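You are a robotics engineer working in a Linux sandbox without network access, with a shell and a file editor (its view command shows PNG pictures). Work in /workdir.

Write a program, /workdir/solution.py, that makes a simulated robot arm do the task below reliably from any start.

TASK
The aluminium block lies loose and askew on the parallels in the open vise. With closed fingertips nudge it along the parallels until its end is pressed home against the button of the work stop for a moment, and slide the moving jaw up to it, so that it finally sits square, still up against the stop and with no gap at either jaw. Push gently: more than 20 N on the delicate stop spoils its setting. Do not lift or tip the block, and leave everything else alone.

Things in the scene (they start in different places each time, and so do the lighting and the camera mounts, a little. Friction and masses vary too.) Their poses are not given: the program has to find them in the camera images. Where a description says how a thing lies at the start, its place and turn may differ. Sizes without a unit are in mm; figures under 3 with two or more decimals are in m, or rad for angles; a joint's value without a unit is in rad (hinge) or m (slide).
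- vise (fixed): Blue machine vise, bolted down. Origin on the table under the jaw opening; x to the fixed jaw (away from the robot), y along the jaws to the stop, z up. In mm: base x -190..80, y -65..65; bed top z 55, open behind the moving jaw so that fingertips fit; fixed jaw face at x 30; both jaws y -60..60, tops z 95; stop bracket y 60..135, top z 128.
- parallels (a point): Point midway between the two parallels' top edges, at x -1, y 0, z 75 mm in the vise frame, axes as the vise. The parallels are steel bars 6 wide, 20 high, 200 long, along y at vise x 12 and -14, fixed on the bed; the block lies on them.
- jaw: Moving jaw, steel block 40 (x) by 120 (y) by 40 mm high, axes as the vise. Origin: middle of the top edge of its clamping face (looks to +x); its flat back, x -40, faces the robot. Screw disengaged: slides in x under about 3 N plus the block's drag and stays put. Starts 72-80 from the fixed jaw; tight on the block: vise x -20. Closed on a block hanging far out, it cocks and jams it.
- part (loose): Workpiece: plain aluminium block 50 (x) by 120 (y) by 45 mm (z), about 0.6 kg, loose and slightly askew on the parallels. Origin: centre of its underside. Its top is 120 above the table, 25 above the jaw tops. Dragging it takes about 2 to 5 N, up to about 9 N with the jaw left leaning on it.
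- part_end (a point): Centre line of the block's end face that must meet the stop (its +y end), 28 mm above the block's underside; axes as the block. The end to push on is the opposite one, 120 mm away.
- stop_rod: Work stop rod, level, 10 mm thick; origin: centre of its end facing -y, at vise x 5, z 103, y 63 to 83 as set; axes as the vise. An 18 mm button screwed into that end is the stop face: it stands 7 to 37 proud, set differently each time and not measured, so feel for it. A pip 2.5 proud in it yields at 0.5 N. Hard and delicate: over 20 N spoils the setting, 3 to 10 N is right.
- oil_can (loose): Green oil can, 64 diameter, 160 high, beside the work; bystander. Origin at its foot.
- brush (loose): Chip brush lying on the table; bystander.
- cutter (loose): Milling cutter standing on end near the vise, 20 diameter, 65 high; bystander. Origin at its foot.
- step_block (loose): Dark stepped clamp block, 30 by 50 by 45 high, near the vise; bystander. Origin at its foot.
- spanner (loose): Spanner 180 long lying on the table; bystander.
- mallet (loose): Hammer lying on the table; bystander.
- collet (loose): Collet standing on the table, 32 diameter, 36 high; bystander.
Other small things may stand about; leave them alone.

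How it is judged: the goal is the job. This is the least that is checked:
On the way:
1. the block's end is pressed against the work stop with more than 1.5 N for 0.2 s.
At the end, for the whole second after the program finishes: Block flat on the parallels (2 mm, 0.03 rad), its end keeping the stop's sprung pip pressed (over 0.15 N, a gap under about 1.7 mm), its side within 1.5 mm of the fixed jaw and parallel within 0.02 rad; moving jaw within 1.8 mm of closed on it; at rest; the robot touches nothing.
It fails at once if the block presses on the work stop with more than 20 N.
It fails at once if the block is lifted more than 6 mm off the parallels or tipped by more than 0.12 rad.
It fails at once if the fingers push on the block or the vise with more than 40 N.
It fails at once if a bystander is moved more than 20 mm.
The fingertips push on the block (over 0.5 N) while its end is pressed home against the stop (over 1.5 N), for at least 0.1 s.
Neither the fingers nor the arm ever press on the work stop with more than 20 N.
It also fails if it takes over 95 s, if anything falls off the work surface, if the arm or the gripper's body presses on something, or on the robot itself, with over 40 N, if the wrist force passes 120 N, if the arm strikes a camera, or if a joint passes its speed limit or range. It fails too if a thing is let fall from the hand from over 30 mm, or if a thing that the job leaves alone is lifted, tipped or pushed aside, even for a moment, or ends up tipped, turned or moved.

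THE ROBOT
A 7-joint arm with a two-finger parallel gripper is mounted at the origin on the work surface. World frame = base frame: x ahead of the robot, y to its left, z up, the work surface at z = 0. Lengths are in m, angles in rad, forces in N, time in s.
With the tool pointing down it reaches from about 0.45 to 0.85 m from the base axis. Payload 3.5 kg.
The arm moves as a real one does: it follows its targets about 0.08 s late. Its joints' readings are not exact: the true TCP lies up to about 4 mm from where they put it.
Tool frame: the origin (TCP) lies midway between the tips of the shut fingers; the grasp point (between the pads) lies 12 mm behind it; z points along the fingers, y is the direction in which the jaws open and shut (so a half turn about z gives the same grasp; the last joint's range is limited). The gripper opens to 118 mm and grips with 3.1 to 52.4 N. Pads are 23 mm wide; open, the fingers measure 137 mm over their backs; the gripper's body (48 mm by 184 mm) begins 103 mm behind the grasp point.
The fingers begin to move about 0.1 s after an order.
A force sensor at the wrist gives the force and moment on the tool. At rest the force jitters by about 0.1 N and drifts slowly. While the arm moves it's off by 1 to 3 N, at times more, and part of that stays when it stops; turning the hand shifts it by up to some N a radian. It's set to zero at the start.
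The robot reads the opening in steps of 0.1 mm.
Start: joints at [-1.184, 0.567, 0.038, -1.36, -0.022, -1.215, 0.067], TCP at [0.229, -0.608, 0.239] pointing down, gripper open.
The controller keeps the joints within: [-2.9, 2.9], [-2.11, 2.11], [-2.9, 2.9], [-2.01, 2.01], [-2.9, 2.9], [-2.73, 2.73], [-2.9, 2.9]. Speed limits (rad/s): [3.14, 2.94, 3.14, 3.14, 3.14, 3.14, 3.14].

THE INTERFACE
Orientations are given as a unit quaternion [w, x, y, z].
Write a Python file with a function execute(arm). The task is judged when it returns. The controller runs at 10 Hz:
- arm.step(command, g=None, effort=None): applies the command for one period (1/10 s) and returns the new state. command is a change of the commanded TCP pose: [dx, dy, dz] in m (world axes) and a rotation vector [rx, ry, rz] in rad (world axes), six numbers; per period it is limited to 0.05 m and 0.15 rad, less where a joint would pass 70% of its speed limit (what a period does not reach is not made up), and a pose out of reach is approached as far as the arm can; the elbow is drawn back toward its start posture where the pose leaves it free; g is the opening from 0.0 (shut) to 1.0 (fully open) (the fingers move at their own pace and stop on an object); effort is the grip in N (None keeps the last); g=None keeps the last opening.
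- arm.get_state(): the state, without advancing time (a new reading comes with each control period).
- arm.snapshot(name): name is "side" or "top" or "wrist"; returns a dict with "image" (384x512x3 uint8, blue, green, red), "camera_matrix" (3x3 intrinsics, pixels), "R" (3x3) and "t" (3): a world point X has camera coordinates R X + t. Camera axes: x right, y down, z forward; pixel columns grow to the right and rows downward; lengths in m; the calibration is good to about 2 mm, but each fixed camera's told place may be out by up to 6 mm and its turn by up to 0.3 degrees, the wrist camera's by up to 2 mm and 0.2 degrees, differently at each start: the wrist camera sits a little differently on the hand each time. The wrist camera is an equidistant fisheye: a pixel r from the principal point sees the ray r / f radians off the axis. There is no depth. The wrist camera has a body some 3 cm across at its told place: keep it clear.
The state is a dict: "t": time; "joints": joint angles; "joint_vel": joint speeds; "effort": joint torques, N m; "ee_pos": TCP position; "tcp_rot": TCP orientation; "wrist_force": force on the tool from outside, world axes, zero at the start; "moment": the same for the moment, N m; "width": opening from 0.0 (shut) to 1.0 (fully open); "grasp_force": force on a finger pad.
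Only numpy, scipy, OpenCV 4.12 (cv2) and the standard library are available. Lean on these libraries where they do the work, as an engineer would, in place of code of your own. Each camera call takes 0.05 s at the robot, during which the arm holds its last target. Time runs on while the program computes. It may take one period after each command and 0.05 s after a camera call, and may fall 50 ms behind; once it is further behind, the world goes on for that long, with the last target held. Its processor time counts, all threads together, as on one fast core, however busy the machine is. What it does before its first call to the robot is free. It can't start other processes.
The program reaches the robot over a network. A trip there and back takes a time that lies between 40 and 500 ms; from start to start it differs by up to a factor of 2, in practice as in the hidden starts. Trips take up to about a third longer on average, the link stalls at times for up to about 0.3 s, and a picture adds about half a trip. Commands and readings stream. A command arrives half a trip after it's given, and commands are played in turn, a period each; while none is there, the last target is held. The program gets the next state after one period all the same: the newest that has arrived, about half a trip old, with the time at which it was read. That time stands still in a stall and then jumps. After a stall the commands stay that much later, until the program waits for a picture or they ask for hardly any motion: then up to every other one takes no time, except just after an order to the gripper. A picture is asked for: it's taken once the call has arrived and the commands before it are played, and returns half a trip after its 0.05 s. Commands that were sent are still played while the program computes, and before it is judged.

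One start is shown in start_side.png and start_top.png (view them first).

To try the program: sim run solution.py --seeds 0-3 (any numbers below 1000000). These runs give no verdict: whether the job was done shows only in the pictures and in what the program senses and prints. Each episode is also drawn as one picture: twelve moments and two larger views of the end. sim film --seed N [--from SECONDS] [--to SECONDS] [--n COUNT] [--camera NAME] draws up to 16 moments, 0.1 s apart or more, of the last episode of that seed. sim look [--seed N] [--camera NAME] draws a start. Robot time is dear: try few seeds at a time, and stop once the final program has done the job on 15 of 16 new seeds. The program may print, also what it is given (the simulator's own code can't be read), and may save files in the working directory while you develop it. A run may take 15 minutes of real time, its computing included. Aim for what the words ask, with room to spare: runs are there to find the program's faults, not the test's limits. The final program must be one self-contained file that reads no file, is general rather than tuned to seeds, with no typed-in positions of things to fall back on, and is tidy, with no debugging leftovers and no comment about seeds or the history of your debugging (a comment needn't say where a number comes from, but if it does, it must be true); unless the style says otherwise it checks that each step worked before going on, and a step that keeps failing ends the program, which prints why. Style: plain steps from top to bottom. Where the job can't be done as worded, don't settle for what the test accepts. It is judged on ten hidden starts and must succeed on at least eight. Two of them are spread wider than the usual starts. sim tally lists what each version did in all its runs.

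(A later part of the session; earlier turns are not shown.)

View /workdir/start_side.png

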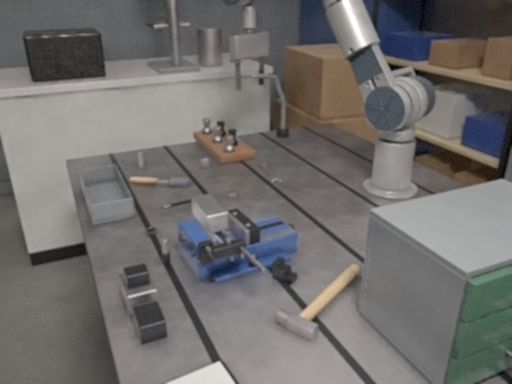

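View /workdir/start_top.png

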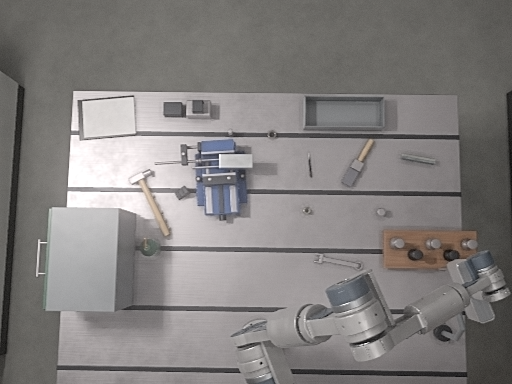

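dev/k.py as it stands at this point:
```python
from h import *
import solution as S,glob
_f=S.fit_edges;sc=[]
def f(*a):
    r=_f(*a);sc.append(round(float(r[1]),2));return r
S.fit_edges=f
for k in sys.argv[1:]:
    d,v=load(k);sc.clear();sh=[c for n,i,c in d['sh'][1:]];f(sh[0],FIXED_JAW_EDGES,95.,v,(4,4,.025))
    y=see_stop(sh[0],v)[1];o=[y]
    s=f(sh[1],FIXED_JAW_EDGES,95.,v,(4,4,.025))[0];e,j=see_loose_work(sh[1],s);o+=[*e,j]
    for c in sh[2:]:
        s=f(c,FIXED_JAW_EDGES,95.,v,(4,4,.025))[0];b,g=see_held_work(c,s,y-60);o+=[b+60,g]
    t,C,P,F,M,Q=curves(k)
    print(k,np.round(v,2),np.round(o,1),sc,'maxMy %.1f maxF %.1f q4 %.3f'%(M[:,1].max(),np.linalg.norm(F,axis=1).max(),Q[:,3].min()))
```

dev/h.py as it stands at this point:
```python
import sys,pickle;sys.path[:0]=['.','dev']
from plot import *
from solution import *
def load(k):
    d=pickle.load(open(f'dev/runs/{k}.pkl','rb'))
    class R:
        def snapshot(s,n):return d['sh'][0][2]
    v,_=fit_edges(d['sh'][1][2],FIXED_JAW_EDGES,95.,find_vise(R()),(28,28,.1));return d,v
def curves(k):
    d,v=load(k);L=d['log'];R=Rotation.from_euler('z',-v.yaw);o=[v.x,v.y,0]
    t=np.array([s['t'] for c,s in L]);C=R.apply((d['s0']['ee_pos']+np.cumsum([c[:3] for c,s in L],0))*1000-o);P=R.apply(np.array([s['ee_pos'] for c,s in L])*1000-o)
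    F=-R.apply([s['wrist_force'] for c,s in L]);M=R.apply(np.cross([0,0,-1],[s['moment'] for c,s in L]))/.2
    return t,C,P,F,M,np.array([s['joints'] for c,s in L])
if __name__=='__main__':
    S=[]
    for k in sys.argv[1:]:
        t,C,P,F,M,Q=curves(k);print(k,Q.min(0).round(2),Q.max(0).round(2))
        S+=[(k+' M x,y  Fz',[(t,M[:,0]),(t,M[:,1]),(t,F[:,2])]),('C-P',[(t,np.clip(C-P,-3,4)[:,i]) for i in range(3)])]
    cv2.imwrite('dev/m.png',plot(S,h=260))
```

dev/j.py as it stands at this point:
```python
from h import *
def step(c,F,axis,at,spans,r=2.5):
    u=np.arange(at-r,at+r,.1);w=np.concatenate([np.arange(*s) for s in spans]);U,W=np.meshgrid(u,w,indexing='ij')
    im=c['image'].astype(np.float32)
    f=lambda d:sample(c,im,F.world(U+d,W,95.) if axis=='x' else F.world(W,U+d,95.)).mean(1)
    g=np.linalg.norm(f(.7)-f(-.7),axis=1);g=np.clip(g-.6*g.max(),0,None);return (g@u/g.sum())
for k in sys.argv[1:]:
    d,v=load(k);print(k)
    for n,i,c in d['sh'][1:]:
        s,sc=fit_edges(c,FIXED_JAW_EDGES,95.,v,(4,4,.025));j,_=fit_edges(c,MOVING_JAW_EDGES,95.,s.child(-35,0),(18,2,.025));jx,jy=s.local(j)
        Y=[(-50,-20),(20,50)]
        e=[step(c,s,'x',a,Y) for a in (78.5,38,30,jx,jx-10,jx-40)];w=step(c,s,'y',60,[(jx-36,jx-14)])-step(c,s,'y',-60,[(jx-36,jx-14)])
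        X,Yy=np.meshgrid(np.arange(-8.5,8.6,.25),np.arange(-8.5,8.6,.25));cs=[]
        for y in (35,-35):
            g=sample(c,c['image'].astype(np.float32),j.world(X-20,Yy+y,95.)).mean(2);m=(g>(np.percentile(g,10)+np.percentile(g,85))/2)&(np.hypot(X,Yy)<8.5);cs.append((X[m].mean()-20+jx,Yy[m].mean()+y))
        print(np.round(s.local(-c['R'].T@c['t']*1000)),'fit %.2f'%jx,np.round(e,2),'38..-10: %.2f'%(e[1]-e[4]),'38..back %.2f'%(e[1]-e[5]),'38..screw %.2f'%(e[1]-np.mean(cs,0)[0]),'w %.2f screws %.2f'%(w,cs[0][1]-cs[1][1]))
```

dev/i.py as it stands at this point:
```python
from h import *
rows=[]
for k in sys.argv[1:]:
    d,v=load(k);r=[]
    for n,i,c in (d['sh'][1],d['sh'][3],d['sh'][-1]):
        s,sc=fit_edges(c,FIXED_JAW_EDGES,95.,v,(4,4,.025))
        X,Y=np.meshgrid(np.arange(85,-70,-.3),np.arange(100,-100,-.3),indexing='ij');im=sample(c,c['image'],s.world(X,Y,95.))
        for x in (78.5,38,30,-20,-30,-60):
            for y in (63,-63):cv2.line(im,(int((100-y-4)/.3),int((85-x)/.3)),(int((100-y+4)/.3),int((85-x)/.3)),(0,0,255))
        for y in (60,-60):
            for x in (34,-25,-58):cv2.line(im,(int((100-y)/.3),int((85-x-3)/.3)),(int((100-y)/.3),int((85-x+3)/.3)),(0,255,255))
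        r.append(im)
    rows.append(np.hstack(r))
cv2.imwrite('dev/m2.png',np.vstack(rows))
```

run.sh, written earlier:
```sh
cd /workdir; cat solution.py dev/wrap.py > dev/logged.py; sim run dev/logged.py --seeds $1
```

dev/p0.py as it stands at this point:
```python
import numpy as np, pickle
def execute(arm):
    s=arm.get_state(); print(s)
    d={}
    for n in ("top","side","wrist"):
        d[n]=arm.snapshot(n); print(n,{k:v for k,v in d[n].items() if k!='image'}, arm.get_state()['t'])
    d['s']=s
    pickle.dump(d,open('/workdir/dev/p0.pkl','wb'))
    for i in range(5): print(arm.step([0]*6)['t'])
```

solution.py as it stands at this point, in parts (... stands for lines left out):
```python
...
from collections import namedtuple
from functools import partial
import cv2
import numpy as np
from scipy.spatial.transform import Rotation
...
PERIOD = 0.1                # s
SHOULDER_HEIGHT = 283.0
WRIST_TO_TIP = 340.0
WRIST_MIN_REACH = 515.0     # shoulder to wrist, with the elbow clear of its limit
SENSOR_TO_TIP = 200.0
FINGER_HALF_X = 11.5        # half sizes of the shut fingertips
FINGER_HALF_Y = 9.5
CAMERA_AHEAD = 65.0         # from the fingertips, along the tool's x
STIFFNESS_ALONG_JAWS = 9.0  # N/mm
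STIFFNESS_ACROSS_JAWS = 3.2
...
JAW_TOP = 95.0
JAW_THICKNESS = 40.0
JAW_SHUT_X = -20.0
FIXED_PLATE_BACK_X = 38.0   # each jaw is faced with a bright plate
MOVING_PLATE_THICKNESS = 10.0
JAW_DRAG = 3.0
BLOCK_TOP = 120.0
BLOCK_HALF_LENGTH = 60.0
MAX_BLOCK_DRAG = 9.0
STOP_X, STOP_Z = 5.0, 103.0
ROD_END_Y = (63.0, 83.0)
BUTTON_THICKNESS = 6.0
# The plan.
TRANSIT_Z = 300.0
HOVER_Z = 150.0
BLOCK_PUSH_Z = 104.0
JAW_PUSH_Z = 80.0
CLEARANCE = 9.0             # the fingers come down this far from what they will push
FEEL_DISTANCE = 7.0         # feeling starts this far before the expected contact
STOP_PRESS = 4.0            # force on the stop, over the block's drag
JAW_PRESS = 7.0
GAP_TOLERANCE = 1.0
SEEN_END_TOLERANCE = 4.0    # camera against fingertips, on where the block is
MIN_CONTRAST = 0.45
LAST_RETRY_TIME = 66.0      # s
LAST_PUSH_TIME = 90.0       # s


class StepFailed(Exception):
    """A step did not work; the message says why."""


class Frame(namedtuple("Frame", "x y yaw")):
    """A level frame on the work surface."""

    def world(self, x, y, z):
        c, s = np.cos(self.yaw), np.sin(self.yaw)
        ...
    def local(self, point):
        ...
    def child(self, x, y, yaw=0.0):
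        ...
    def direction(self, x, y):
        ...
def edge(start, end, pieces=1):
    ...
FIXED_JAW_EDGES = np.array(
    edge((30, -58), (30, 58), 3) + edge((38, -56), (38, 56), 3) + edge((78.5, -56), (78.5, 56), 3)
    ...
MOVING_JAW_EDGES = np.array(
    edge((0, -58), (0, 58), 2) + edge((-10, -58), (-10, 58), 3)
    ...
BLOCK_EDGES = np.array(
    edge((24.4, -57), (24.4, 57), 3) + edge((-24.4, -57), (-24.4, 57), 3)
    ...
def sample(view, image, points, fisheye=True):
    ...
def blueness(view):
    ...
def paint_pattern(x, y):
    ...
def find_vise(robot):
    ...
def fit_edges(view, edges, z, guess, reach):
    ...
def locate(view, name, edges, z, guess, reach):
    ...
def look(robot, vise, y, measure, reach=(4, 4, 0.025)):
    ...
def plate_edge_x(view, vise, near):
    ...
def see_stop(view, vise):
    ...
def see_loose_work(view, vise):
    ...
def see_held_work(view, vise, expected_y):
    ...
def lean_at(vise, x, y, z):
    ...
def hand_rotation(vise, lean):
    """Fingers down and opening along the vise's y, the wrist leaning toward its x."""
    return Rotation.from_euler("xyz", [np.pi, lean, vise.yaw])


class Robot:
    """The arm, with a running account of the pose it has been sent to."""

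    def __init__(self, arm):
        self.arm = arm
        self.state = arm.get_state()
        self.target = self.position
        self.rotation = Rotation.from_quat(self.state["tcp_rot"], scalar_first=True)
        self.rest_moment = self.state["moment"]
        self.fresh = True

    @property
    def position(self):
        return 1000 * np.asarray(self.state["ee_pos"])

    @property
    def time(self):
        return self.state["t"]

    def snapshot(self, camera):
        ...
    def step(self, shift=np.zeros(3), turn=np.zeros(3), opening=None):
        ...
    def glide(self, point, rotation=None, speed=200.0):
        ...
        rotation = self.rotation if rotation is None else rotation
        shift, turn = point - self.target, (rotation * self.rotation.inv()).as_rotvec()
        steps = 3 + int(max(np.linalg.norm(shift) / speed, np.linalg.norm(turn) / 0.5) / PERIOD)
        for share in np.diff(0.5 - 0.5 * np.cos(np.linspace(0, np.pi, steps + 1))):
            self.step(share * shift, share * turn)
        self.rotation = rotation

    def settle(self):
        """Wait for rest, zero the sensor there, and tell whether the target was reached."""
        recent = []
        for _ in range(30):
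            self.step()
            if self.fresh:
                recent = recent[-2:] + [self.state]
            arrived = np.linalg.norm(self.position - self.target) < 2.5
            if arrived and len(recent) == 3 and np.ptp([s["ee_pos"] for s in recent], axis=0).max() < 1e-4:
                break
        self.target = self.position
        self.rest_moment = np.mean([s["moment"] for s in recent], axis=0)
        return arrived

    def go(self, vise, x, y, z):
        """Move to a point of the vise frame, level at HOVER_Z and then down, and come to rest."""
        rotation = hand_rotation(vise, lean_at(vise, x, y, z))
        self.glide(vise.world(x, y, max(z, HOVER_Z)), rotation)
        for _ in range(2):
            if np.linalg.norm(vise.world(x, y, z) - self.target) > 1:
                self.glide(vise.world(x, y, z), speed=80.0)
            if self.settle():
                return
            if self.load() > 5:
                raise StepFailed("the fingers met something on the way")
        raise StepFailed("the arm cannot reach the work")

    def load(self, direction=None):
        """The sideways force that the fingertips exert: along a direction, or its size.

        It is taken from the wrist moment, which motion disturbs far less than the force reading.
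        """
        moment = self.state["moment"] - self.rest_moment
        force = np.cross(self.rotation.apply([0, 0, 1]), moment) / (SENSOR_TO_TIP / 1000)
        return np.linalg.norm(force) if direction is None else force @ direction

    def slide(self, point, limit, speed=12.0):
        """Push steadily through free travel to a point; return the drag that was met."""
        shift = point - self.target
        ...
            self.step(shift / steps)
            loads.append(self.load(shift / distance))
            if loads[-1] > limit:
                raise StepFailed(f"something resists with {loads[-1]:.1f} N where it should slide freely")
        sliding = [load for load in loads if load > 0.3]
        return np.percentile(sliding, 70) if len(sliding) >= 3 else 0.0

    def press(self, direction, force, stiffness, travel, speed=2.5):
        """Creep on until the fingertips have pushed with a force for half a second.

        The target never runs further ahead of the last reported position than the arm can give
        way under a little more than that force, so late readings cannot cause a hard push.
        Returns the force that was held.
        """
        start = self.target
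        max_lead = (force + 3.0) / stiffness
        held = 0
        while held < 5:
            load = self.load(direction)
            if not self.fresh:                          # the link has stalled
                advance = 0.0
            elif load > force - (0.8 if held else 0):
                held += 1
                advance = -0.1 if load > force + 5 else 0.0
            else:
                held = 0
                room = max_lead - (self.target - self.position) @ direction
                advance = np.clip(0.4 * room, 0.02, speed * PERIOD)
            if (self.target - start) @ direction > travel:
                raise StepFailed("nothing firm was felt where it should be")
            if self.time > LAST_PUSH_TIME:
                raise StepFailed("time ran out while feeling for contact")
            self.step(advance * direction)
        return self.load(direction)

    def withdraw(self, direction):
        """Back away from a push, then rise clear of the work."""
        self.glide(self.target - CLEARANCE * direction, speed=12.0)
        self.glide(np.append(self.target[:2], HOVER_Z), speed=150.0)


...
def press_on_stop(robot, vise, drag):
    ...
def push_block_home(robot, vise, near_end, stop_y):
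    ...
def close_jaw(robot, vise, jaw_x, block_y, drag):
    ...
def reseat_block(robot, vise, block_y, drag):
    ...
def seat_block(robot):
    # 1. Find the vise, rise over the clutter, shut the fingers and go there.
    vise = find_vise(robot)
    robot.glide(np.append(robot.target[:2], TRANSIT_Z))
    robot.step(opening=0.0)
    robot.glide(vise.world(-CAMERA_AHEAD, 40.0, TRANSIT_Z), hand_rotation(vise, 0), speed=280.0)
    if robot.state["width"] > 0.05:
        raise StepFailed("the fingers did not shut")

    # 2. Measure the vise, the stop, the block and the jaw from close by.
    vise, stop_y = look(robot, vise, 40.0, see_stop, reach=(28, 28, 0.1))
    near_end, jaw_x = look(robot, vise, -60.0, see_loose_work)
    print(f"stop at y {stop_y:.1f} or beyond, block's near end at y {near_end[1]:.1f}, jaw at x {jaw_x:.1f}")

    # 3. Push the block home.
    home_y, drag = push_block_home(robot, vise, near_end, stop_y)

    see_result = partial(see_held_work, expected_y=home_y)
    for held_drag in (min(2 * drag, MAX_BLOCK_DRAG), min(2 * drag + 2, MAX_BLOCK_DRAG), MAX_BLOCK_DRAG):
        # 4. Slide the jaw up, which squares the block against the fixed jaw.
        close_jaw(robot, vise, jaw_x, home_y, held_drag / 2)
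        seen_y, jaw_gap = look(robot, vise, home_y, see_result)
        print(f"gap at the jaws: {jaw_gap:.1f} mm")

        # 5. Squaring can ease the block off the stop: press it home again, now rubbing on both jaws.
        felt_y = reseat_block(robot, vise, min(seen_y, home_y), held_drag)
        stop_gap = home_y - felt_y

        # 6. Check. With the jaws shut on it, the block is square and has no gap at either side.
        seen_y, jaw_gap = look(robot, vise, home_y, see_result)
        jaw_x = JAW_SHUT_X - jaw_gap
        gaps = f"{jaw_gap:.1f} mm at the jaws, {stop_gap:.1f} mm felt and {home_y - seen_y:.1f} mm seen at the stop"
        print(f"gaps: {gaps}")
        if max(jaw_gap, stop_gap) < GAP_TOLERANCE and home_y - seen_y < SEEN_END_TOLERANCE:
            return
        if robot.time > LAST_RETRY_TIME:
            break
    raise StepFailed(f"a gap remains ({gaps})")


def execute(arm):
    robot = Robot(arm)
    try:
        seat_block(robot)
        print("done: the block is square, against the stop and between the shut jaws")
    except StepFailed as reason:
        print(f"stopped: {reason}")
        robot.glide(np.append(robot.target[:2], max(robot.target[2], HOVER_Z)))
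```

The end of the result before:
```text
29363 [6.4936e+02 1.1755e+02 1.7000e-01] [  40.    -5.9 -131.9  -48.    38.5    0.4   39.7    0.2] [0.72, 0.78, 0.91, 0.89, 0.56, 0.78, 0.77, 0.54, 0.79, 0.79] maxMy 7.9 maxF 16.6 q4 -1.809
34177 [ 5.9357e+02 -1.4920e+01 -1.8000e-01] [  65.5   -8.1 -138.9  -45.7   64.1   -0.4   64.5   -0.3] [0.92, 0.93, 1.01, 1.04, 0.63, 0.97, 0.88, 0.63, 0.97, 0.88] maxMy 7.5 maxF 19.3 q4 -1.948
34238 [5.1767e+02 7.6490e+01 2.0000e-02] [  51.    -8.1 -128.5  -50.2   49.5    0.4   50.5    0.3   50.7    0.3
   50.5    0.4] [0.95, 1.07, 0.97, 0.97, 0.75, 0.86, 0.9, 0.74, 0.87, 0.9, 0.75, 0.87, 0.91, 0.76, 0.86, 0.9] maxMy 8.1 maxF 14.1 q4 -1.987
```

```bash
cd /workdir; sed -i 's/^MIN_CONTRAST = 0.45/MIN_CONTRAST = 0.4/' solution.py; bash dev/run.sh 4-9 | tee dev/o.txt; python3 dev/k.py $(awk '/ log /{print $2}' dev/o.txt)
```

```text
seed 4: ran (49.89 s, 0.43 s of it while the program computed)
  peaks (forces smoothed over 0.04 s; joint_speed as a share of its limit): {'wrist_N': 14.47, 'joint_speed': 0.2}
  printed:
    stop at y 39.5 or beyond, block's near end at y -123.8, jaw at x -45.2
    block pressed with 6.6 N, up to 1.1 N of it drag; its end is at y 40.0
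    jaw pressed up with 12.5 N
    gap at the jaws: -0.1 mm
    block pressed with 5.9 N, up to 2.2 N of it drag; its end is at y 40.0
    gaps: -0.0 mm at the jaws, -0.0 mm felt and -0.8 mm seen at the stop
    done: the block is square, against the stop and between the shut jaws
    log 87703
seed 5: ran (54.87 s, 0.52 s of it while the program computed)
  peaks (forces smoothed over 0.04 s; joint_speed as a share of its limit): {'wrist_N': 15.21, 'joint_speed': 0.2}
  printed:
    stop at y 52.5 or beyond, block's near end at y -143.4, jaw at x -49.8
    block pressed with 6.1 N, up to 1.2 N of it drag; its end is at y 53.1
    jaw pressed up with 13.3 N
    gap at the jaws: 0.3 mm
    block pressed with 6.5 N, up to 2.5 N of it drag; its end is at y 53.2
    gaps: -0.1 mm at the jaws, -0.1 mm felt and 0.7 mm seen at the stop
    done: the block is square, against the stop and between the shut jaws
    log 69067
seed 6: ran (87.9 s, 0.4 s of it while the program computed)
  peaks (forces smoothed over 0.04 s; joint_speed as a share of its limit): {'wrist_N': 18.09, 'joint_speed': 0.2}
  printed:
    stop at y 50.0 or beyond, block's near end at y -129.0, jaw at x -43.5
    block pressed with 6.0 N, up to 1.2 N of it drag; its end is at y 50.4
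    jaw pressed up with 13.4 N
    gap at the jaws: 1.0 mm
    block pressed with 8.4 N, up to 2.5 N of it drag; its end is at y 50.5
    gaps: 1.0 mm at the jaws, -0.1 mm felt and 1.8 mm seen at the stop
    jaw pressed up with 13.4 N
    gap at the jaws: 1.0 mm
    block pressed with 8.5 N, up to 4.5 N of it drag; its end is at y 50.4
    gaps: 1.0 mm at the jaws, -0.0 mm felt and 1.8 mm seen at the stop
    stopped: a gap remains (1.0 mm at the jaws, -0.0 mm felt and 1.8 mm seen at the stop)
    log 31481
seed 7: ran (50.39 s, 0.53 s of it while the program computed)
  peaks (forces smoothed over 0.04 s; joint_speed as a share of its limit): {'wrist_N': 17.84, 'joint_speed': 0.2}
  printed:
    stop at y 41.5 or beyond, block's near end at y -124.6, jaw at x -44.7
    block pressed with 5.9 N, up to 1.1 N of it drag; its end is at y 41.2
    jaw pressed up with 13.0 N
    gap at the jaws: 0.0 mm
    block pressed with 7.4 N, up to 2.2 N of it drag; its end is at y 41.4
    gaps: 0.2 mm at the jaws, -0.1 mm felt and -0.1 mm seen at the stop
    done: the block is square, against the stop and between the shut jaws
    log 86677
seed 8: ran (49.59 s, 0.48 s of it while the program computed)
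  peaks (forces smoothed over 0.04 s; joint_speed as a share of its limit): {'wrist_N': 12.74, 'joint_speed': 0.23}
  printed:
    stop at y 51.5 or beyond, block's near end at y -142.6, jaw at x -44.0
    block pressed with 7.0 N, up to 0.9 N of it drag; its end is at y 50.9
    jaw pressed up with 11.8 N
    gap at the jaws: 0.4 mm
    block pressed with 6.3 N, up to 1.9 N of it drag; its end is at y 51.0
    gaps: 0.4 mm at the jaws, -0.1 mm felt and -1.0 mm seen at the stop
    done: the block is square, against the stop and between the shut jaws
    log 10206
seed 9: ran (57.31 s, 0.51 s of it while the program computed)
  peaks (forces smoothed over 0.04 s; joint_speed as a share of its limit): {'wrist_N': 15.01, 'joint_speed': 0.19}
  printed:
    stop at y 49.5 or beyond, block's near end at y -144.2, jaw at x -45.5
    block pressed with 5.8 N, up to 1.0 N of it drag; its end is at y 50.4
    jaw pressed up with 12.9 N
    gap at the jaws: 0.2 mm
    block pressed with 6.8 N, up to 1.9 N of it drag; its end is at y 50.5
    gaps: 0.2 mm at the jaws, -0.1 mm felt and 2.0 mm seen at the stop
    done: the block is square, against the stop and between the shut jaws
    log 13047
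seed 4 drawn, picture: /workdir/pics/film_14_4.png
seed 5 drawn, picture: /workdir/pics/film_14_5.png
seed 6 drawn, picture: /workdir/pics/film_14_6.png
seed 7 drawn, picture: /workdir/pics/film_14_7.png
seed 8 drawn, picture: /workdir/pics/film_14_8.png
seed 9 drawn, picture: /workdir/pics/film_14_9.png
6 run
87703 [ 5.7033e+02 -2.5500e+01 -1.9000e-01] [ 3.950e+01 -5.100e+00 -1.238e+02 -4.520e+01  4.010e+01 -1.000e-01
  4.080e+01 -0.000e+00] [0.8, 0.84, 0.94, 0.92, 0.71, 0.83, 0.85, 0.71, 0.83, 0.84] maxMy 6.6 maxF 14.3 q4 -1.949
69067 [ 6.6498e+02  9.5260e+01 -1.0000e-01] [ 5.250e+01 -8.200e+00 -1.434e+02 -4.980e+01  5.140e+01  3.000e-01
  5.240e+01 -1.000e-01] [0.78, 0.94, 0.93, 1.03, 0.7, 0.96, 0.82, 0.66, 0.97, 0.82] maxMy 6.8 maxF 15.3 q4 -1.773
31481 [ 6.4914e+02  1.2299e+02 -5.0000e-02] [  50.   -13.  -129.   -43.5   47.5    1.    48.6    1.    48.7    1.
   48.6    1. ] [0.89, 0.81, 0.96, 1.03, 0.74, 0.98, 0.85, 0.74, 0.96, 0.82, 0.74, 0.98, 0.83, 0.73, 0.97, 0.81] maxMy 8.6 maxF 18.9 q4 -1.794
86677 [6.1508e+02 2.4210e+01 4.0000e-02] [  41.5   -5.9 -124.6  -44.7   40.6    0.    41.4    0.2] [0.86, 0.92, 0.98, 0.91, 0.74, 0.88, 0.88, 0.75, 0.9, 0.88] maxMy 8.2 maxF 18.3 q4 -1.914
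10206 [5.2335e+02 1.2024e+02 1.0000e-01] [  51.5  -10.8 -142.6  -44.    50.4    0.4   51.9    0.4] [0.96, 0.99, 1.04, 1.11, 0.76, 1.01, 0.91, 0.74, 1.01, 0.89] maxMy 7.0 maxF 11.5 q4 -1.966
13047 [7.0096e+02 8.3450e+01 1.0000e-01] [  49.5   -6.2 -144.2  -45.5   47.5    0.2   48.4    0.2] [0.7, 0.79, 0.89, 0.91, 0.59, 0.85, 0.8, 0.59, 0.86, 0.78] maxMy 7.9 maxF 15.0 q4 -1.709
```

```bash
cd /workdir; python3 dev/h.py 31481 13047; python3 dev/j.py 31481 13047 10206; python3 dev/i.py 31481 13047
```

View /workdir/dev/m.png

View /workdir/dev/m2.png

```text
31481 [-1.19  0.16 -0.03 -1.79 -0.15 -1.35  0.06] [ 0.3   0.7   0.38 -1.26  0.03 -0.75  0.51]
13047 [-1.19  0.23 -0.01 -1.71 -0.18 -1.37 -0.12] [ 0.17  0.8   0.39 -1.26  0.   -0.81  0.28]
31481
[ 9. 44.] fit -43.25 [ 79.3   38.01  29.61 -43.2  -53.2  -82.5 ] 38..-10: 91.22 38..back 120.52 38..screw 101.85 w 121.07 screws 71.52
[ -1. -52.] fit -43.50 [ 79.2   37.9   29.44 -43.35 -53.4  -82.92] 38..-10: 91.30 38..back 120.82 38..screw 101.81 w 120.80 screws 71.32
[-1. -1.] fit -21.63 [ 78.5   37.32  31.02 -22.93 -31.7  -60.8 ] 38..-10: 69.02 38..back 98.13 38..screw 79.28 w 120.89 screws 71.13
[-2. -1.] fit -21.50 [ 78.59  37.36  31.21 -22.7  -31.6  -60.61] 38..-10: 68.96 38..back 97.97 38..screw 79.20 w 121.56 screws 71.11
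[-1. -1.] fit -21.62 [ 78.51  37.3   31.02 -22.93 -31.7  -60.94] 38..-10: 69.01 38..back 98.24 38..screw 79.29 w 120.99 screws 71.11
[-2. -1.] fit -21.62 [ 78.47  37.31  31.05 -22.89 -31.76 -60.95] 38..-10: 69.06 38..back 98.26 38..screw 79.27 w 120.38 screws 71.17
13047
[19. 52.] fit -44.50 [ 79.51  38.37  30.44 -44.77 -53.8  -83.46] 38..-10: 92.17 38..back 121.82 38..screw 103.29 w 119.98 screws 73.51
[ -3. -51.] fit -45.50 [ 79.13  37.7   29.62 -45.92 -55.2  -85.31] 38..-10: 92.89 38..back 123.00 38..screw 103.73 w 121.82 screws 71.17
[-3. -1.] fit -22.50 [ 77.73  36.25  30.46 -22.86 -32.01 -62.13] 38..-10: 68.26 38..back 98.38 38..screw 78.96 w 122.18 screws 70.98
[-3. -1.] fit -22.25 [ 77.94  36.49  30.76 -22.52 -31.8  -61.86] 38..-10: 68.29 38..back 98.36 38..screw 78.94 w 122.33 screws 70.98
10206
[ 7. 46.] fit -43.63 [ 78.76  37.81  29.61 -43.97 -53.56 -83.02] 38..-10: 91.37 38..back 120.83 38..screw 101.65 w 118.56 screws 71.83
[ -1. -51.] fit -44.00 [ 78.85  37.73  29.67 -44.05 -53.75 -83.38] 38..-10: 91.49 38..back 121.11 38..screw 102.05 w 121.85 screws 70.81
[-1.  1.] fit -20.75 [ 78.82  37.81  31.78 -21.82 -30.62 -60.26] 38..-10: 68.43 38..back 98.07 38..screw 78.79 w 122.05 screws 70.70
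[-1.  1.] fit -21.12 [ 78.33  37.34  31.38 -22.68 -31.17 -60.7 ] 38..-10: 68.51 38..back 98.04 38..screw 78.71 w 123.23 screws 70.63
```

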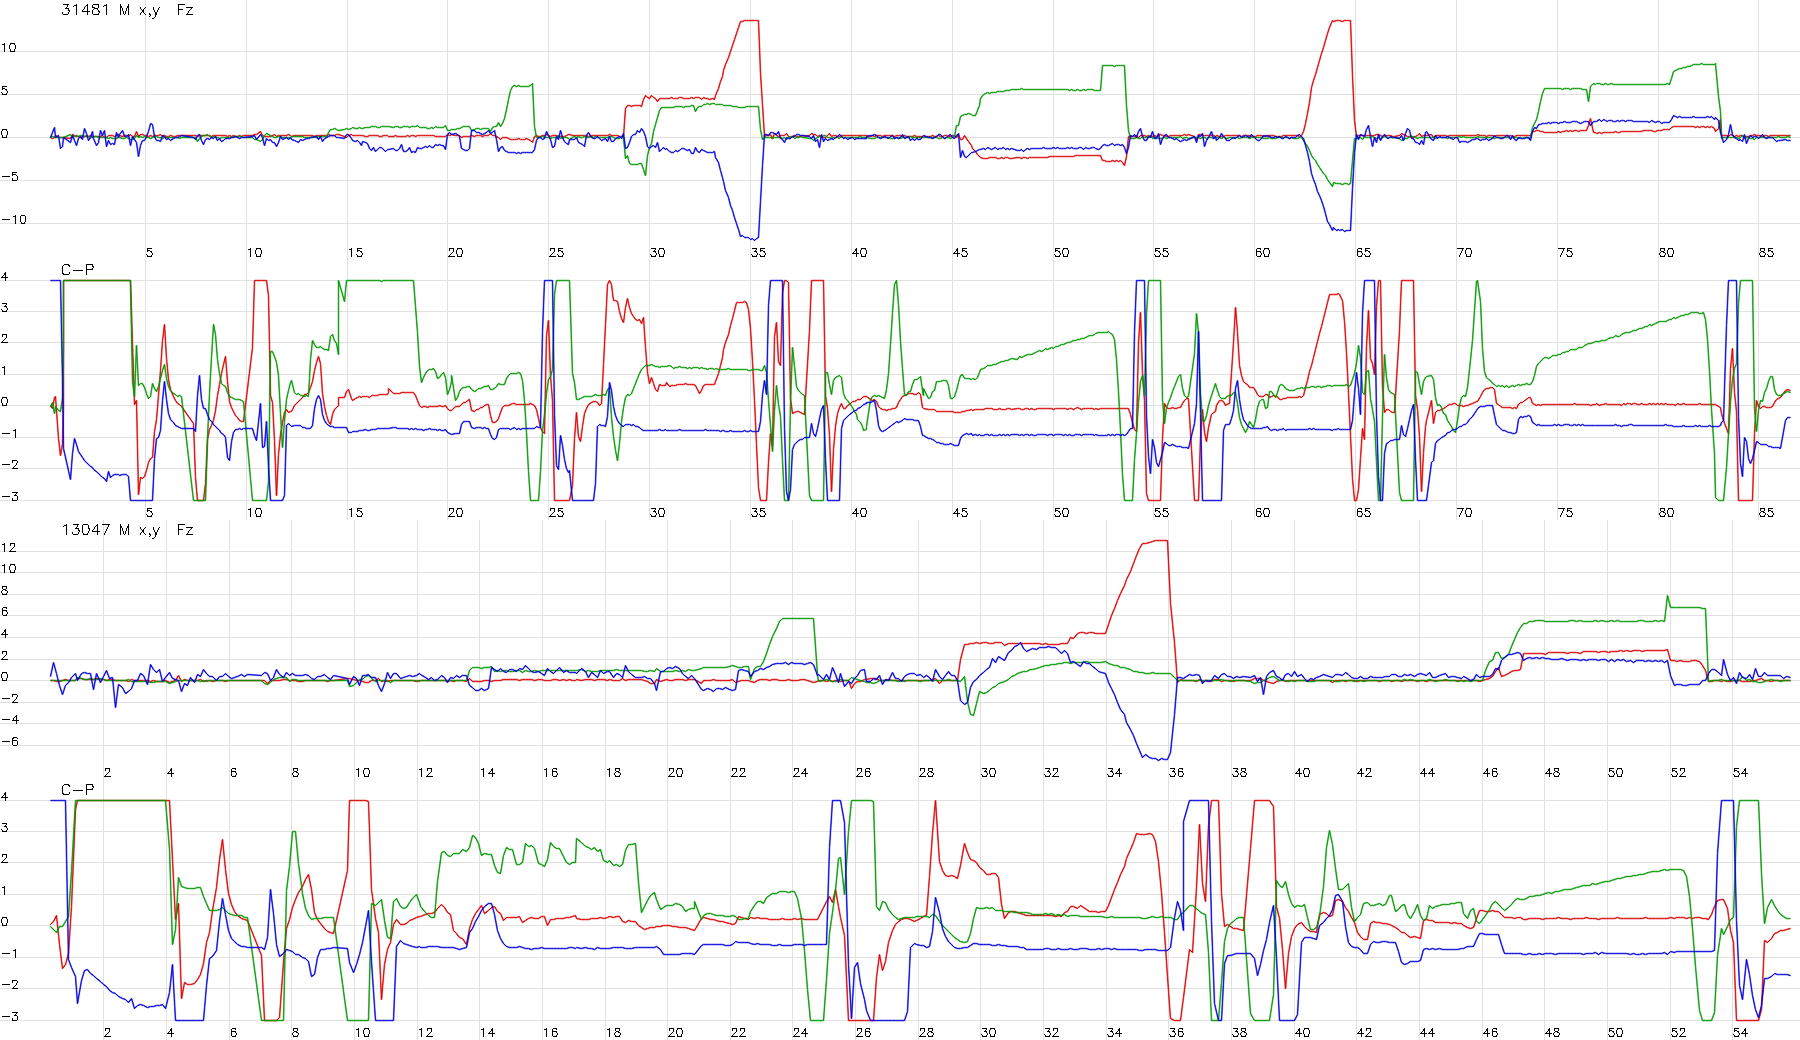

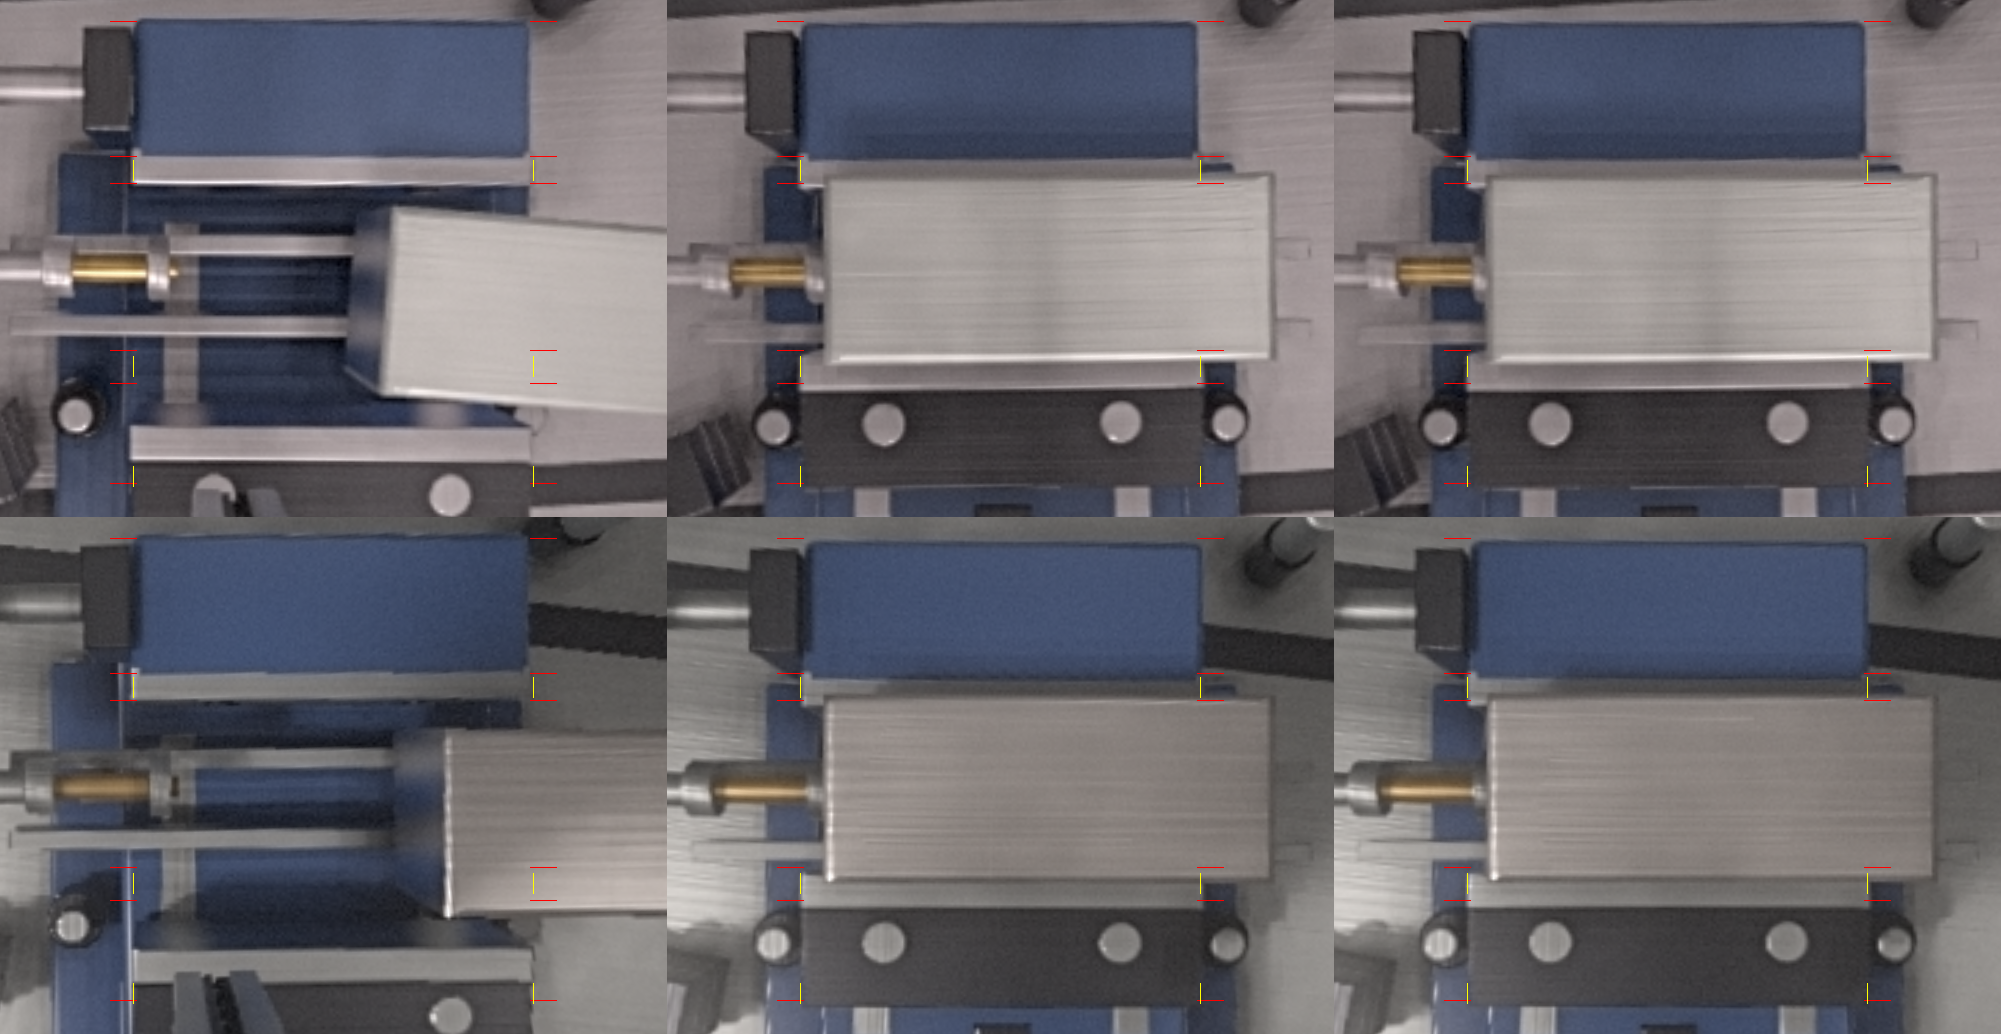

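```bash
cd /workdir; cat > dev/l.py <<'E'
from h import *
k=sys.argv[1];t,C,P,F,M,Q=curves(k);L=load(k)[0]['log']
for i in range(len(t)):
    if float(sys.argv[2])<t[i]<float(sys.argv[3]) and i%int(sys.argv[4])==0:print('%.2f'%t[i],'dy %.3f'%(C[i,1]-C[i-1,1]),C[i].round(2),P[i].round(2),M[i,:2].round(1),L[i][1]['effort'].round(1))
E
python3 dev/l.py 31481 44 47.2 1; python3 dev/l.py 31481 47.2 54 4; echo; python3 dev/l.py 31481 21.5 24 1
```

```text
44.02 dy 0.250 [  4.87 -82.74 103.21] [  4.98 -83.19 104.28] [ 0.2 -0. ] [  9.  -41.8   4.2  17.8  -2.8  -1.6   0.5]
44.13 dy 0.250 [  4.87 -82.49 103.21] [  4.98 -82.98 104.31] [ 0.2 -0. ] [  8.9 -40.6   4.2  18.   -3.   -1.7   0.4]
44.23 dy 0.250 [  4.87 -82.24 103.21] [  5.07 -83.   104.37] [ 0.2 -0. ] [  8.9 -39.5   4.3  18.   -2.6  -1.7   0.4]
44.33 dy 0.215 [  4.87 -82.03 103.21] [  5.05 -82.78 104.39] [ 0.2 -0.1] [  8.8 -38.3   4.7  18.   -2.5  -1.7   0.5]
44.43 dy 0.215 [  4.87 -81.81 103.21] [  5.07 -82.59 104.41] [ 0.2 -0.1] [  8.8 -36.9   4.8  18.   -2.4  -1.7   0.4]
44.53 dy 0.207 [  4.87 -81.61 103.21] [  5.05 -82.4  104.42] [0.2 0. ] [  8.9 -35.5   5.2  18.   -2.3  -1.6   0.4]
44.63 dy 0.199 [  4.87 -81.41 103.21] [  5.06 -82.22 104.43] [ 0.2 -0.1] [  8.9 -34.1   5.6  18.1  -2.3  -1.7   0.4]
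44.73 dy 0.192 [  4.87 -81.22 103.21] [  5.05 -82.02 104.45] [ 0.2 -0. ] [  8.8 -32.7   5.9  18.1  -2.4  -1.6   0.3]
44.83 dy 0.194 [  4.87 -81.02 103.21] [  5.05 -81.66 104.45] [0.2 0. ] [  9.1 -31.2   4.6  18.1  -2.2  -1.6   0.4]
44.92 dy 0.250 [  4.87 -80.77 103.21] [  5.06 -80.99 104.4 ] [ 0.1 -0.1] [  8.8 -29.8   4.2  18.   -2.3  -1.8   0.3]
45.03 dy 0.250 [  4.87 -80.52 103.21] [  5.05 -80.76 104.43] [0.2 0. ] [  8.9 -28.1   4.1  18.   -2.2  -1.7   0.5]
45.12 dy 0.250 [  4.87 -80.27 103.21] [  5.09 -80.55 104.46] [0.2 0.2] [  8.8 -26.5   3.9  17.9  -2.4  -1.7   0.4]
45.23 dy 0.250 [  4.87 -80.02 103.21] [  5.07 -80.5  104.49] [0.1 1.4] [  9.9 -24.6   3.8  18.4  -2.5  -1.6   0.4]
45.33 dy 0.250 [  4.87 -79.77 103.21] [  5.1  -80.5  104.47] [0.4 1.4] [ 10.  -22.8   3.7  18.5  -2.1  -1.9   0.4]
45.43 dy 0.225 [  4.87 -79.55 103.21] [  5.09 -80.51 104.26] [-0.2  2.4] [ 10.4 -25.    3.8  18.7  -1.8  -1.8   0.5]
45.52 dy 0.131 [  4.87 -79.42 103.21] [  5.05 -80.41 104.14] [-0.2  2.6] [ 10.9 -25.    3.8  17.6  -1.5  -1.5   0.4]
45.63 dy 0.121 [  4.87 -79.29 103.21] [  5.05 -80.17 104.13] [0.2 2.7] [ 10.8 -25.3   3.9  17.4  -1.5  -1.5   0.4]
45.73 dy 0.169 [  4.87 -79.13 103.21] [  5.02 -80.   104.1 ] [-0.1  2.7] [ 10.9 -24.8   4.   17.3  -1.3  -1.4   0.4]
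45.83 dy 0.169 [  4.87 -78.96 103.21] [  5.04 -79.83 104.12] [-0.5  2.8] [ 10.8 -24.8   4.   17.1  -1.1  -1.4   0.4]
45.93 dy 0.169 [  4.87 -78.79 103.21] [  5.   -79.61 104.1 ] [-0.9  2.6] [ 10.9 -24.6   4.3  16.9  -0.9  -1.2   0.4]
46.02 dy 0.189 [  4.87 -78.6  103.21] [  5.01 -79.47 104.14] [-1.3  2.6] [ 10.9 -24.4   4.4  16.9  -0.9  -1.1   0.4]
46.13 dy 0.168 [  4.87 -78.43 103.21] [  4.98 -79.27 104.13] [-1.7  2.6] [ 10.7 -24.    4.7  16.8  -0.7  -1.    0.4]
46.23 dy 0.181 [  4.87 -78.25 103.21] [  4.99 -79.14 104.14] [-2.   3.1] [ 11.  -23.7   5.1  16.7  -0.5  -1.    0.3]
46.33 dy 0.162 [  4.87 -78.09 103.21] [  4.98 -79.14 104.12] [-2.2  3.8] [ 11.7 -23.4   5.4  16.7  -0.4  -1.    0.3]
46.42 dy 0.096 [  4.87 -77.99 103.21] [  4.98 -79.14 104.14] [-2.3  4.5] [ 12.2 -23.1   5.6  16.7  -0.3  -0.9   0.4]
46.53 dy 0.060 [  4.87 -77.93 103.21] [  4.99 -79.12 104.15] [-2.4  5. ] [ 12.5 -22.9   5.8  16.7  -0.3  -1.    0.4]
46.63 dy 0.041 [  4.87 -77.89 103.21] [  4.97 -79.12 104.13] [-2.4  5.2] [ 12.6 -23.    5.9  16.8  -0.3  -0.9   0.3]
46.73 dy 0.028 [  4.87 -77.86 103.21] [  4.97 -79.13 104.13] [-2.4  5.2] [ 12.6 -22.9   6.1  16.8  -0.3  -0.9   0.4]
46.83 dy 0.020 [  4.87 -77.84 103.21] [  4.97 -79.11 104.16] [-2.4  5.2] [ 12.7 -23.    6.1  16.8  -0.3  -1.    0.3]
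46.93 dy 0.020 [  4.87 -77.82 103.21] [  4.96 -79.11 104.11] [-2.4  5.3] [ 12.6 -22.9   6.3  16.8  -0.4  -1.1   0.4]
47.03 dy 0.020 [  4.87 -77.8  103.21] [  4.99 -79.11 104.15] [-2.4  5.3] [ 12.6 -22.9   6.2  16.7  -0.3  -0.9   0.4]
47.13 dy 0.020 [  4.87 -77.78 103.21] [  4.99 -79.09 104.14] [-2.4  5.3] [ 12.6 -22.9   6.2  16.8  -0.4  -1.    0.3]
47.23 dy 0.020 [  4.87 -77.76 103.21] [  4.99 -79.11 104.14] [-2.4  5.3] [ 12.7 -23.    6.4  16.7  -0.3  -1.    0.4]
47.62 dy 0.020 [  4.87 -77.68 103.21] [  4.99 -79.11 104.15] [-2.4  5.5] [ 12.8 -23.    6.6  16.8  -0.4  -1.    0.4]
47.93 dy 0.020 [  4.87 -77.6  103.21] [  4.99 -79.12 104.14] [-2.4  5.6] [ 12.9 -23.    6.6  16.9  -0.5  -1.    0.3]
48.43 dy 0.020 [  4.87 -77.56 103.21] [  4.98 -79.11 104.14] [-2.4  5.7] [ 13.  -23.1   6.8  16.8  -0.4  -1.    0.5]
48.83 dy 0.020 [  4.87 -77.48 103.21] [  4.98 -79.11 104.14] [-2.4  5.6] [ 13.1 -23.1   7.   16.9  -0.6  -0.9   0.5]
49.23 dy 0.020 [  4.87 -77.4  103.21] [  4.95 -79.13 104.13] [-2.3  5.7] [ 13.4 -23.1   7.1  16.9  -0.5  -1.    0.4]
49.63 dy 0.020 [  4.87 -77.32 103.21] [  4.95 -79.14 104.12] [-2.3  5.6] [ 13.6 -23.1   7.1  16.8  -0.6  -1.    0.4]
50.03 dy 0.020 [  4.87 -77.24 103.21] [  4.98 -79.07 104.15] [-2.2  5.6] [ 13.8 -23.    7.3  16.9  -0.7  -0.9   0.4]
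50.43 dy 0.020 [  4.87 -77.16 103.21] [  4.96 -79.1  104.13] [-2.2  5.6] [ 14.  -23.    7.3  16.9  -0.7  -1.1   0.5]
50.83 dy 0.020 [  4.87 -77.08 103.21] [  4.95 -79.09 104.12] [-2.2  5.5] [ 14.2 -23.    7.3  16.9  -0.7  -1.    0.5]
51.23 dy 0.020 [  4.87 -77.   103.21] [  4.94 -79.11 104.12] [-2.1  5.6] [ 14.5 -22.9   7.5  17.   -0.7  -1.1   0.3]
51.63 dy 0.020 [  4.87 -76.92 103.21] [  4.95 -79.11 104.12] [-2.1  5.5] [ 14.6 -22.8   7.6  17.1  -0.7  -0.9   0.4]
52.03 dy 0.020 [  4.87 -76.84 103.21] [  4.98 -79.1  104.15] [-2.1  5.5] [ 14.9 -22.8   7.5  17.2  -0.6  -1.1   0.4]
52.43 dy 0.020 [  4.87 -76.76 103.21] [  4.96 -79.09 104.14] [-2.7  8.4] [ 14.5 -22.7   7.7  17.2  -0.7  -0.9   0.3]
52.83 dy 0.000 [  4.87 -76.76 103.21] [  4.96 -79.05 104.16] [-2.8  8.4] [ 14.5 -22.8   7.6  17.1  -0.8  -1.1   0.5]
53.23 dy -0.996 [  4.87 -78.62 103.21] [  4.95 -79.07 104.13] [-2.8  8.4] [ 10.2 -23.7   7.6  16.6  -0.8  -1.   -0. ]
53.63 dy -1.254 [  4.87 -83.91 103.21] [  4.97 -79.19 104.14] [-2.2  3.7] [ -6.2 -28.    7.1  13.4  -0.7  -0.6  -0.4]

21.59 dy 0.250 [ -7.35 -81.39 103.27] [ -7.3  -81.92 103.96] [0.2 1. ] [  9.4 -25.8   1.5  18.5   0.2  -1.3   0.3]
21.69 dy 0.250 [ -7.35 -81.14 103.27] [ -7.3  -81.7  103.99] [0.2 1. ] [  9.5 -25.5   1.3  18.6   0.2  -1.4   0.5]
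21.79 dy 0.250 [ -7.35 -80.89 103.27] [ -7.36 -81.5  103.96] [0.2 1. ] [  9.6 -25.3   1.3  19.    0.3  -1.4   0.3]
21.89 dy 0.239 [ -7.35 -80.65 103.27] [ -7.39 -81.25 103.98] [0.2 1.1] [  9.5 -24.8   1.1  19.3   0.4  -1.4   0.4]
21.99 dy 0.246 [ -7.35 -80.4  103.27] [ -7.39 -81.04 103.98] [0.2 1.1] [  9.5 -24.3   1.1  19.7   0.5  -1.6   0.4]
22.09 dy 0.231 [ -7.35 -80.17 103.27] [ -7.04 -80.69 104.18] [0.5 0.8] [  9.4 -23.8   0.9  18.1   0.5  -1.6   0.4]
22.19 dy 0.250 [ -7.35 -79.92 103.27] [ -6.82 -80.44 104.32] [0.3 1.2] [  9.6 -23.2   0.9  18.1   0.6  -1.7   0.3]
22.29 dy 0.250 [ -7.35 -79.67 103.27] [ -6.83 -80.22 104.33] [0.3 1.3] [  9.7 -22.5   0.7  17.9   0.7  -1.7   0.4]
22.38 dy 0.250 [ -7.35 -79.42 103.27] [ -6.85 -80.04 104.28] [0.2 1.3] [  9.7 -24.2   0.6  17.8   0.9  -1.7   0.3]
22.49 dy 0.239 [ -7.35 -79.18 103.27] [ -6.93 -79.87 104.02] [0.  1.7] [ 10.1 -24.6   0.7  17.7   0.8  -1.9   0.3]
22.58 dy 0.209 [ -7.35 -78.97 103.27] [ -7.13 -79.64 103.98] [-0.3  1.3] [ 10.2 -24.3   0.6  17.8   0.9  -1.7   0.3]
22.68 dy 0.217 [ -7.35 -78.75 103.27] [ -7.3  -79.44 103.98] [-0.   1.6] [ 10.  -24.5   0.6  17.7   1.   -1.5   0.4]
22.79 dy 0.211 [ -7.35 -78.54 103.27] [ -7.35 -79.23 104.  ] [0.  2.2] [ 10.3 -24.4   0.5  17.8   1.   -1.5   0.4]
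22.89 dy 0.212 [ -7.35 -78.33 103.27] [ -7.38 -79.2  103.99] [-0.   3.2] [ 11.3 -24.3   0.5  17.9   1.1  -1.5   0.4]
22.99 dy 0.140 [ -7.35 -78.19 103.27] [ -7.37 -79.16 104.  ] [-0.1  4.4] [ 11.9 -24.2   0.7  18.1   1.1  -1.5   0.4]
23.09 dy 0.099 [ -7.35 -78.09 103.27] [ -7.39 -79.12 104.02] [-0.2  5.5] [ 12.5 -24.2   0.7  18.3   1.2  -1.5   0.4]
23.19 dy 0.000 [ -7.35 -78.09 103.27] [ -7.41 -79.13 103.99] [-0.2  6. ] [ 12.8 -24.    0.8  18.3   1.3  -1.4   0.4]
23.29 dy 0.000 [ -7.35 -78.09 103.27] [ -7.42 -79.11 103.97] [-0.2  6. ] [ 12.8 -24.    0.7  18.4   1.2  -1.5   0.4]
23.39 dy 0.000 [ -7.35 -78.09 103.27] [ -7.39 -79.11 104.01] [-0.2  6. ] [ 12.7 -24.    0.8  18.3   1.4  -1.6   0.3]
23.48 dy 0.000 [ -7.35 -78.09 103.27] [ -7.4  -79.15 104.01] [-0.2  6. ] [ 12.6 -24.1   0.7  18.3   1.3  -1.4   0.3]
23.59 dy 0.000 [ -7.35 -78.09 103.27] [ -7.39 -79.13 104.02] [-0.2  6. ] [ 12.7 -23.9   0.8  18.3   1.3  -1.4   0.2]
23.69 dy -0.220 [ -7.35 -78.31 103.27] [ -7.39 -79.11 104.  ] [-0.2  6. ] [ 12.6 -24.    0.8  18.3   1.3  -1.4   0.4]
23.79 dy -0.639 [ -7.35 -78.95 103.27] [ -7.4  -79.13 104.  ] [-0.2  6. ] [ 11.4 -24.4   0.9  18.2   1.3  -1.5   0.2]
23.89 dy -0.996 [ -7.35 -79.95 103.27] [ -7.39 -79.11 104.  ] [-0.2  6. ] [  8.3 -25.    0.8  17.7   1.2  -1.3   0. ]
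23.99 dy -1.254 [ -7.35 -81.2  103.27] [ -7.41 -79.1  103.98] [-0.2  6. ] [  4.2 -25.8   0.8  17.1   1.2  -1.3  -0.4]
```

```bash
cd /workdir; python3 - <<'E'
s=open('solution.py').read()
def rep(a,b):
    global s
    assert s.count(a)==1,a
    s=s.replace(a,b)
def between(a,b,new):
    global s
    i=s.index(a);j=s.index(b,i) if b else len(s);s=s[:i]+new+s[j:]
between('STOP_PRESS = ','\n\nclass StepFailed','''FEEL_SPEEDS = (1.0, 2.5)    # mm/s; any slower and the joints stick
STOP_PRESS = 4.0            # force on the stop, over the block's drag
JAW_PRESS = 7.0             # force on the jaw, over its own drag and the block's
LAST_RETRY_TIME = 62.0      # s
LAST_PUSH_TIME = 86.0       # s

# The checks.
MIN_CONTRAST = 0.4
SEEN_GAP_TOLERANCE = 1.5    # on the jaws' gap, which includes the camera's error of scale
SEEN_END_TOLERANCE = 5.0    # camera against fingertips, on where the block's end is
REPEAT_TOLERANCE = 0.7      # between two readings taken the same way
''')
rep('travel, speed=2.5):','travel):')
rep('np.clip(0.4 * room, 0.02, speed * PERIOD)','np.clip(0.4 * room, *np.multiply(FEEL_SPEEDS, PERIOD))')
rep('''        The target never runs further ahead of the last reported position than the arm can give
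        way under a little more than that force, so late readings cannot cause a hard push.
        Returns the force that was held.''','''        Readings come late, so the creep slows as the target's lead over the last reported
        position nears what the arm gives under a little more than that force.
        Returns the force that was held.''')
rep('''        self.rotation = Rotation.from_quat(self.state["tcp_rot"], scalar_first=True)
''','''        self.rotation = self.orientation
''')
rep('''    @property
    def time(self):''','''    @property
    def orientation(self):
        return Rotation.from_quat(self.state["tcp_rot"], scalar_first=True)

    @property
    def time(self):''')
between('    def settle(self):','    def load(','''    def settle(self):
        """Wait for rest, zero the sensor there, and tell whether the target was reached."""
        recent = [self.state]
        for _ in range(30):
            self.step()
            if self.fresh:
                recent = recent[-2:] + [self.state]
            arrived = (np.linalg.norm(self.position - self.target) < 2.5
                       and (self.orientation * self.rotation.inv()).magnitude() < 0.02)
            still = len(recent) == 3 and np.ptp([s["ee_pos"] for s in recent], axis=0).max() < 1e-4
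            if arrived and still:
                break
        self.target = self.position
        if not arrived:
            self.rotation = self.orientation
        self.rest_moment = np.mean([s["moment"] for s in recent], axis=0)
        return arrived

    def go(self, vise, x, y, z):
        """Move to a point of the vise frame, level at HOVER_Z and then down, and come to rest."""
        rotation = hand_rotation(vise, lean_at(vise, x, y, z))
        for _ in range(2):
            self.glide(vise.world(x, y, HOVER_Z), rotation)
            if z < HOVER_Z:
                self.glide(vise.world(x, y, z), speed=80.0)
            if self.settle() and abs(self.state["wrist_force"][2]) < 8:
                return
            self.rise()
        raise StepFailed("the fingers cannot get to their place: it is blocked or out of reach")

    def rise(self, z=HOVER_Z):
        self.glide(np.append(self.target[:2], max(z, self.target[2])), speed=150.0)

''')
rep('        self.glide(np.append(self.target[:2], HOVER_Z), speed=150.0)\n','        self.rise()\n')
rep('robot.glide(np.append(robot.target[:2], TRANSIT_Z))','robot.rise(TRANSIT_Z)')
rep('        robot.glide(np.append(robot.target[:2], max(robot.target[2], HOVER_Z)))\n','')
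between('    for held_drag in','def execute','''    for extra_force in (0.0, 2.0):
        # 4. Slide the jaw up, which squares the block against the fixed jaw.
        close_jaw(robot, vise, jaw_x, home_y, drag + extra_force)
        seen_y, pressed_gap = look(robot, vise, home_y, see_result)

        # 5. Squaring can ease the block off the stop: press it home again, now rubbing on both jaws.
        held_drag = min(2 * drag + extra_force, MAX_BLOCK_DRAG)
        felt_y = reseat_block(robot, vise, min(seen_y, home_y), held_drag)

        # 6. Check. With the jaws shut on it, the block is square and has no gap at either side.
        seen_y, gap = look(robot, vise, home_y, see_result)
        print(f"gap seen at the jaws {gap:.1f} (when just pressed {pressed_gap:.1f}), "
              f"at the stop {home_y - seen_y:.1f} (felt {home_y - felt_y:.1f})")
        shut = gap < min(SEEN_GAP_TOLERANCE, pressed_gap + REPEAT_TOLERANCE)
        home = home_y - felt_y < REPEAT_TOLERANCE and home_y - seen_y < SEEN_END_TOLERANCE
        if shut and home:
            return
        if robot.time > LAST_RETRY_TIME:
            break
        jaw_x = JAW_SHUT_X - gap
    raise StepFailed("the block is not against the stop" if shut else "a gap remains at the jaws")


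''')
open('solution.py','w').write(s)
E
for s in $(seq 100 179); do echo $s $(sim look --seed $s --camera top | awk '{print $2}'); done > dev/looks.txt
cat > dev/n.py <<'E'
from h import *
top=pickle.load(open('dev/p0.pkl','rb'))['top'];o=[]
class R:
    def snapshot(s,n):return top
for l in open('dev/looks.txt'):
    s,f=l.split();top['image']=cv2.imread(f)
    try:v=find_vise(R());o.append((int(s),*v))
    except StepFailed:print(s,'fail')
o=np.array(o);np.set_printoptions(suppress=True,precision=2)
for k in (1,2,3):print(o[o[:,k].argsort()][[0,1,2,-3,-2,-1]],'\n')
E
python3 dev/n.py
```

```text
[[145.   462.78 -79.94  -0.09]
 [156.   483.38  27.78  -0.15]
 [149.   486.78  76.94   0.09]
 [163.   690.38  -6.78   0.15]
 [109.   696.9   14.7   -0.06]
 [153.   717.6  -20.42   0.12]] 

[[101.   534.98 -91.35   0.03]
 [129.   573.11 -80.15   0.18]
 [145.   462.78 -79.94  -0.09]
 [155.   555.9  156.3    0.06]
 [170.   618.11 156.85   0.18]
 [132.   591.11 183.85   0.18]] 

[[151.   533.42 109.93  -0.24]
 [139.   563.79 -59.47  -0.21]
 [157.   626.79  78.53  -0.21]
 [135.   626.79 104.47   0.21]
 [116.   668.79  86.47   0.21]
 [126.   620.79 134.47   0.21]]
```

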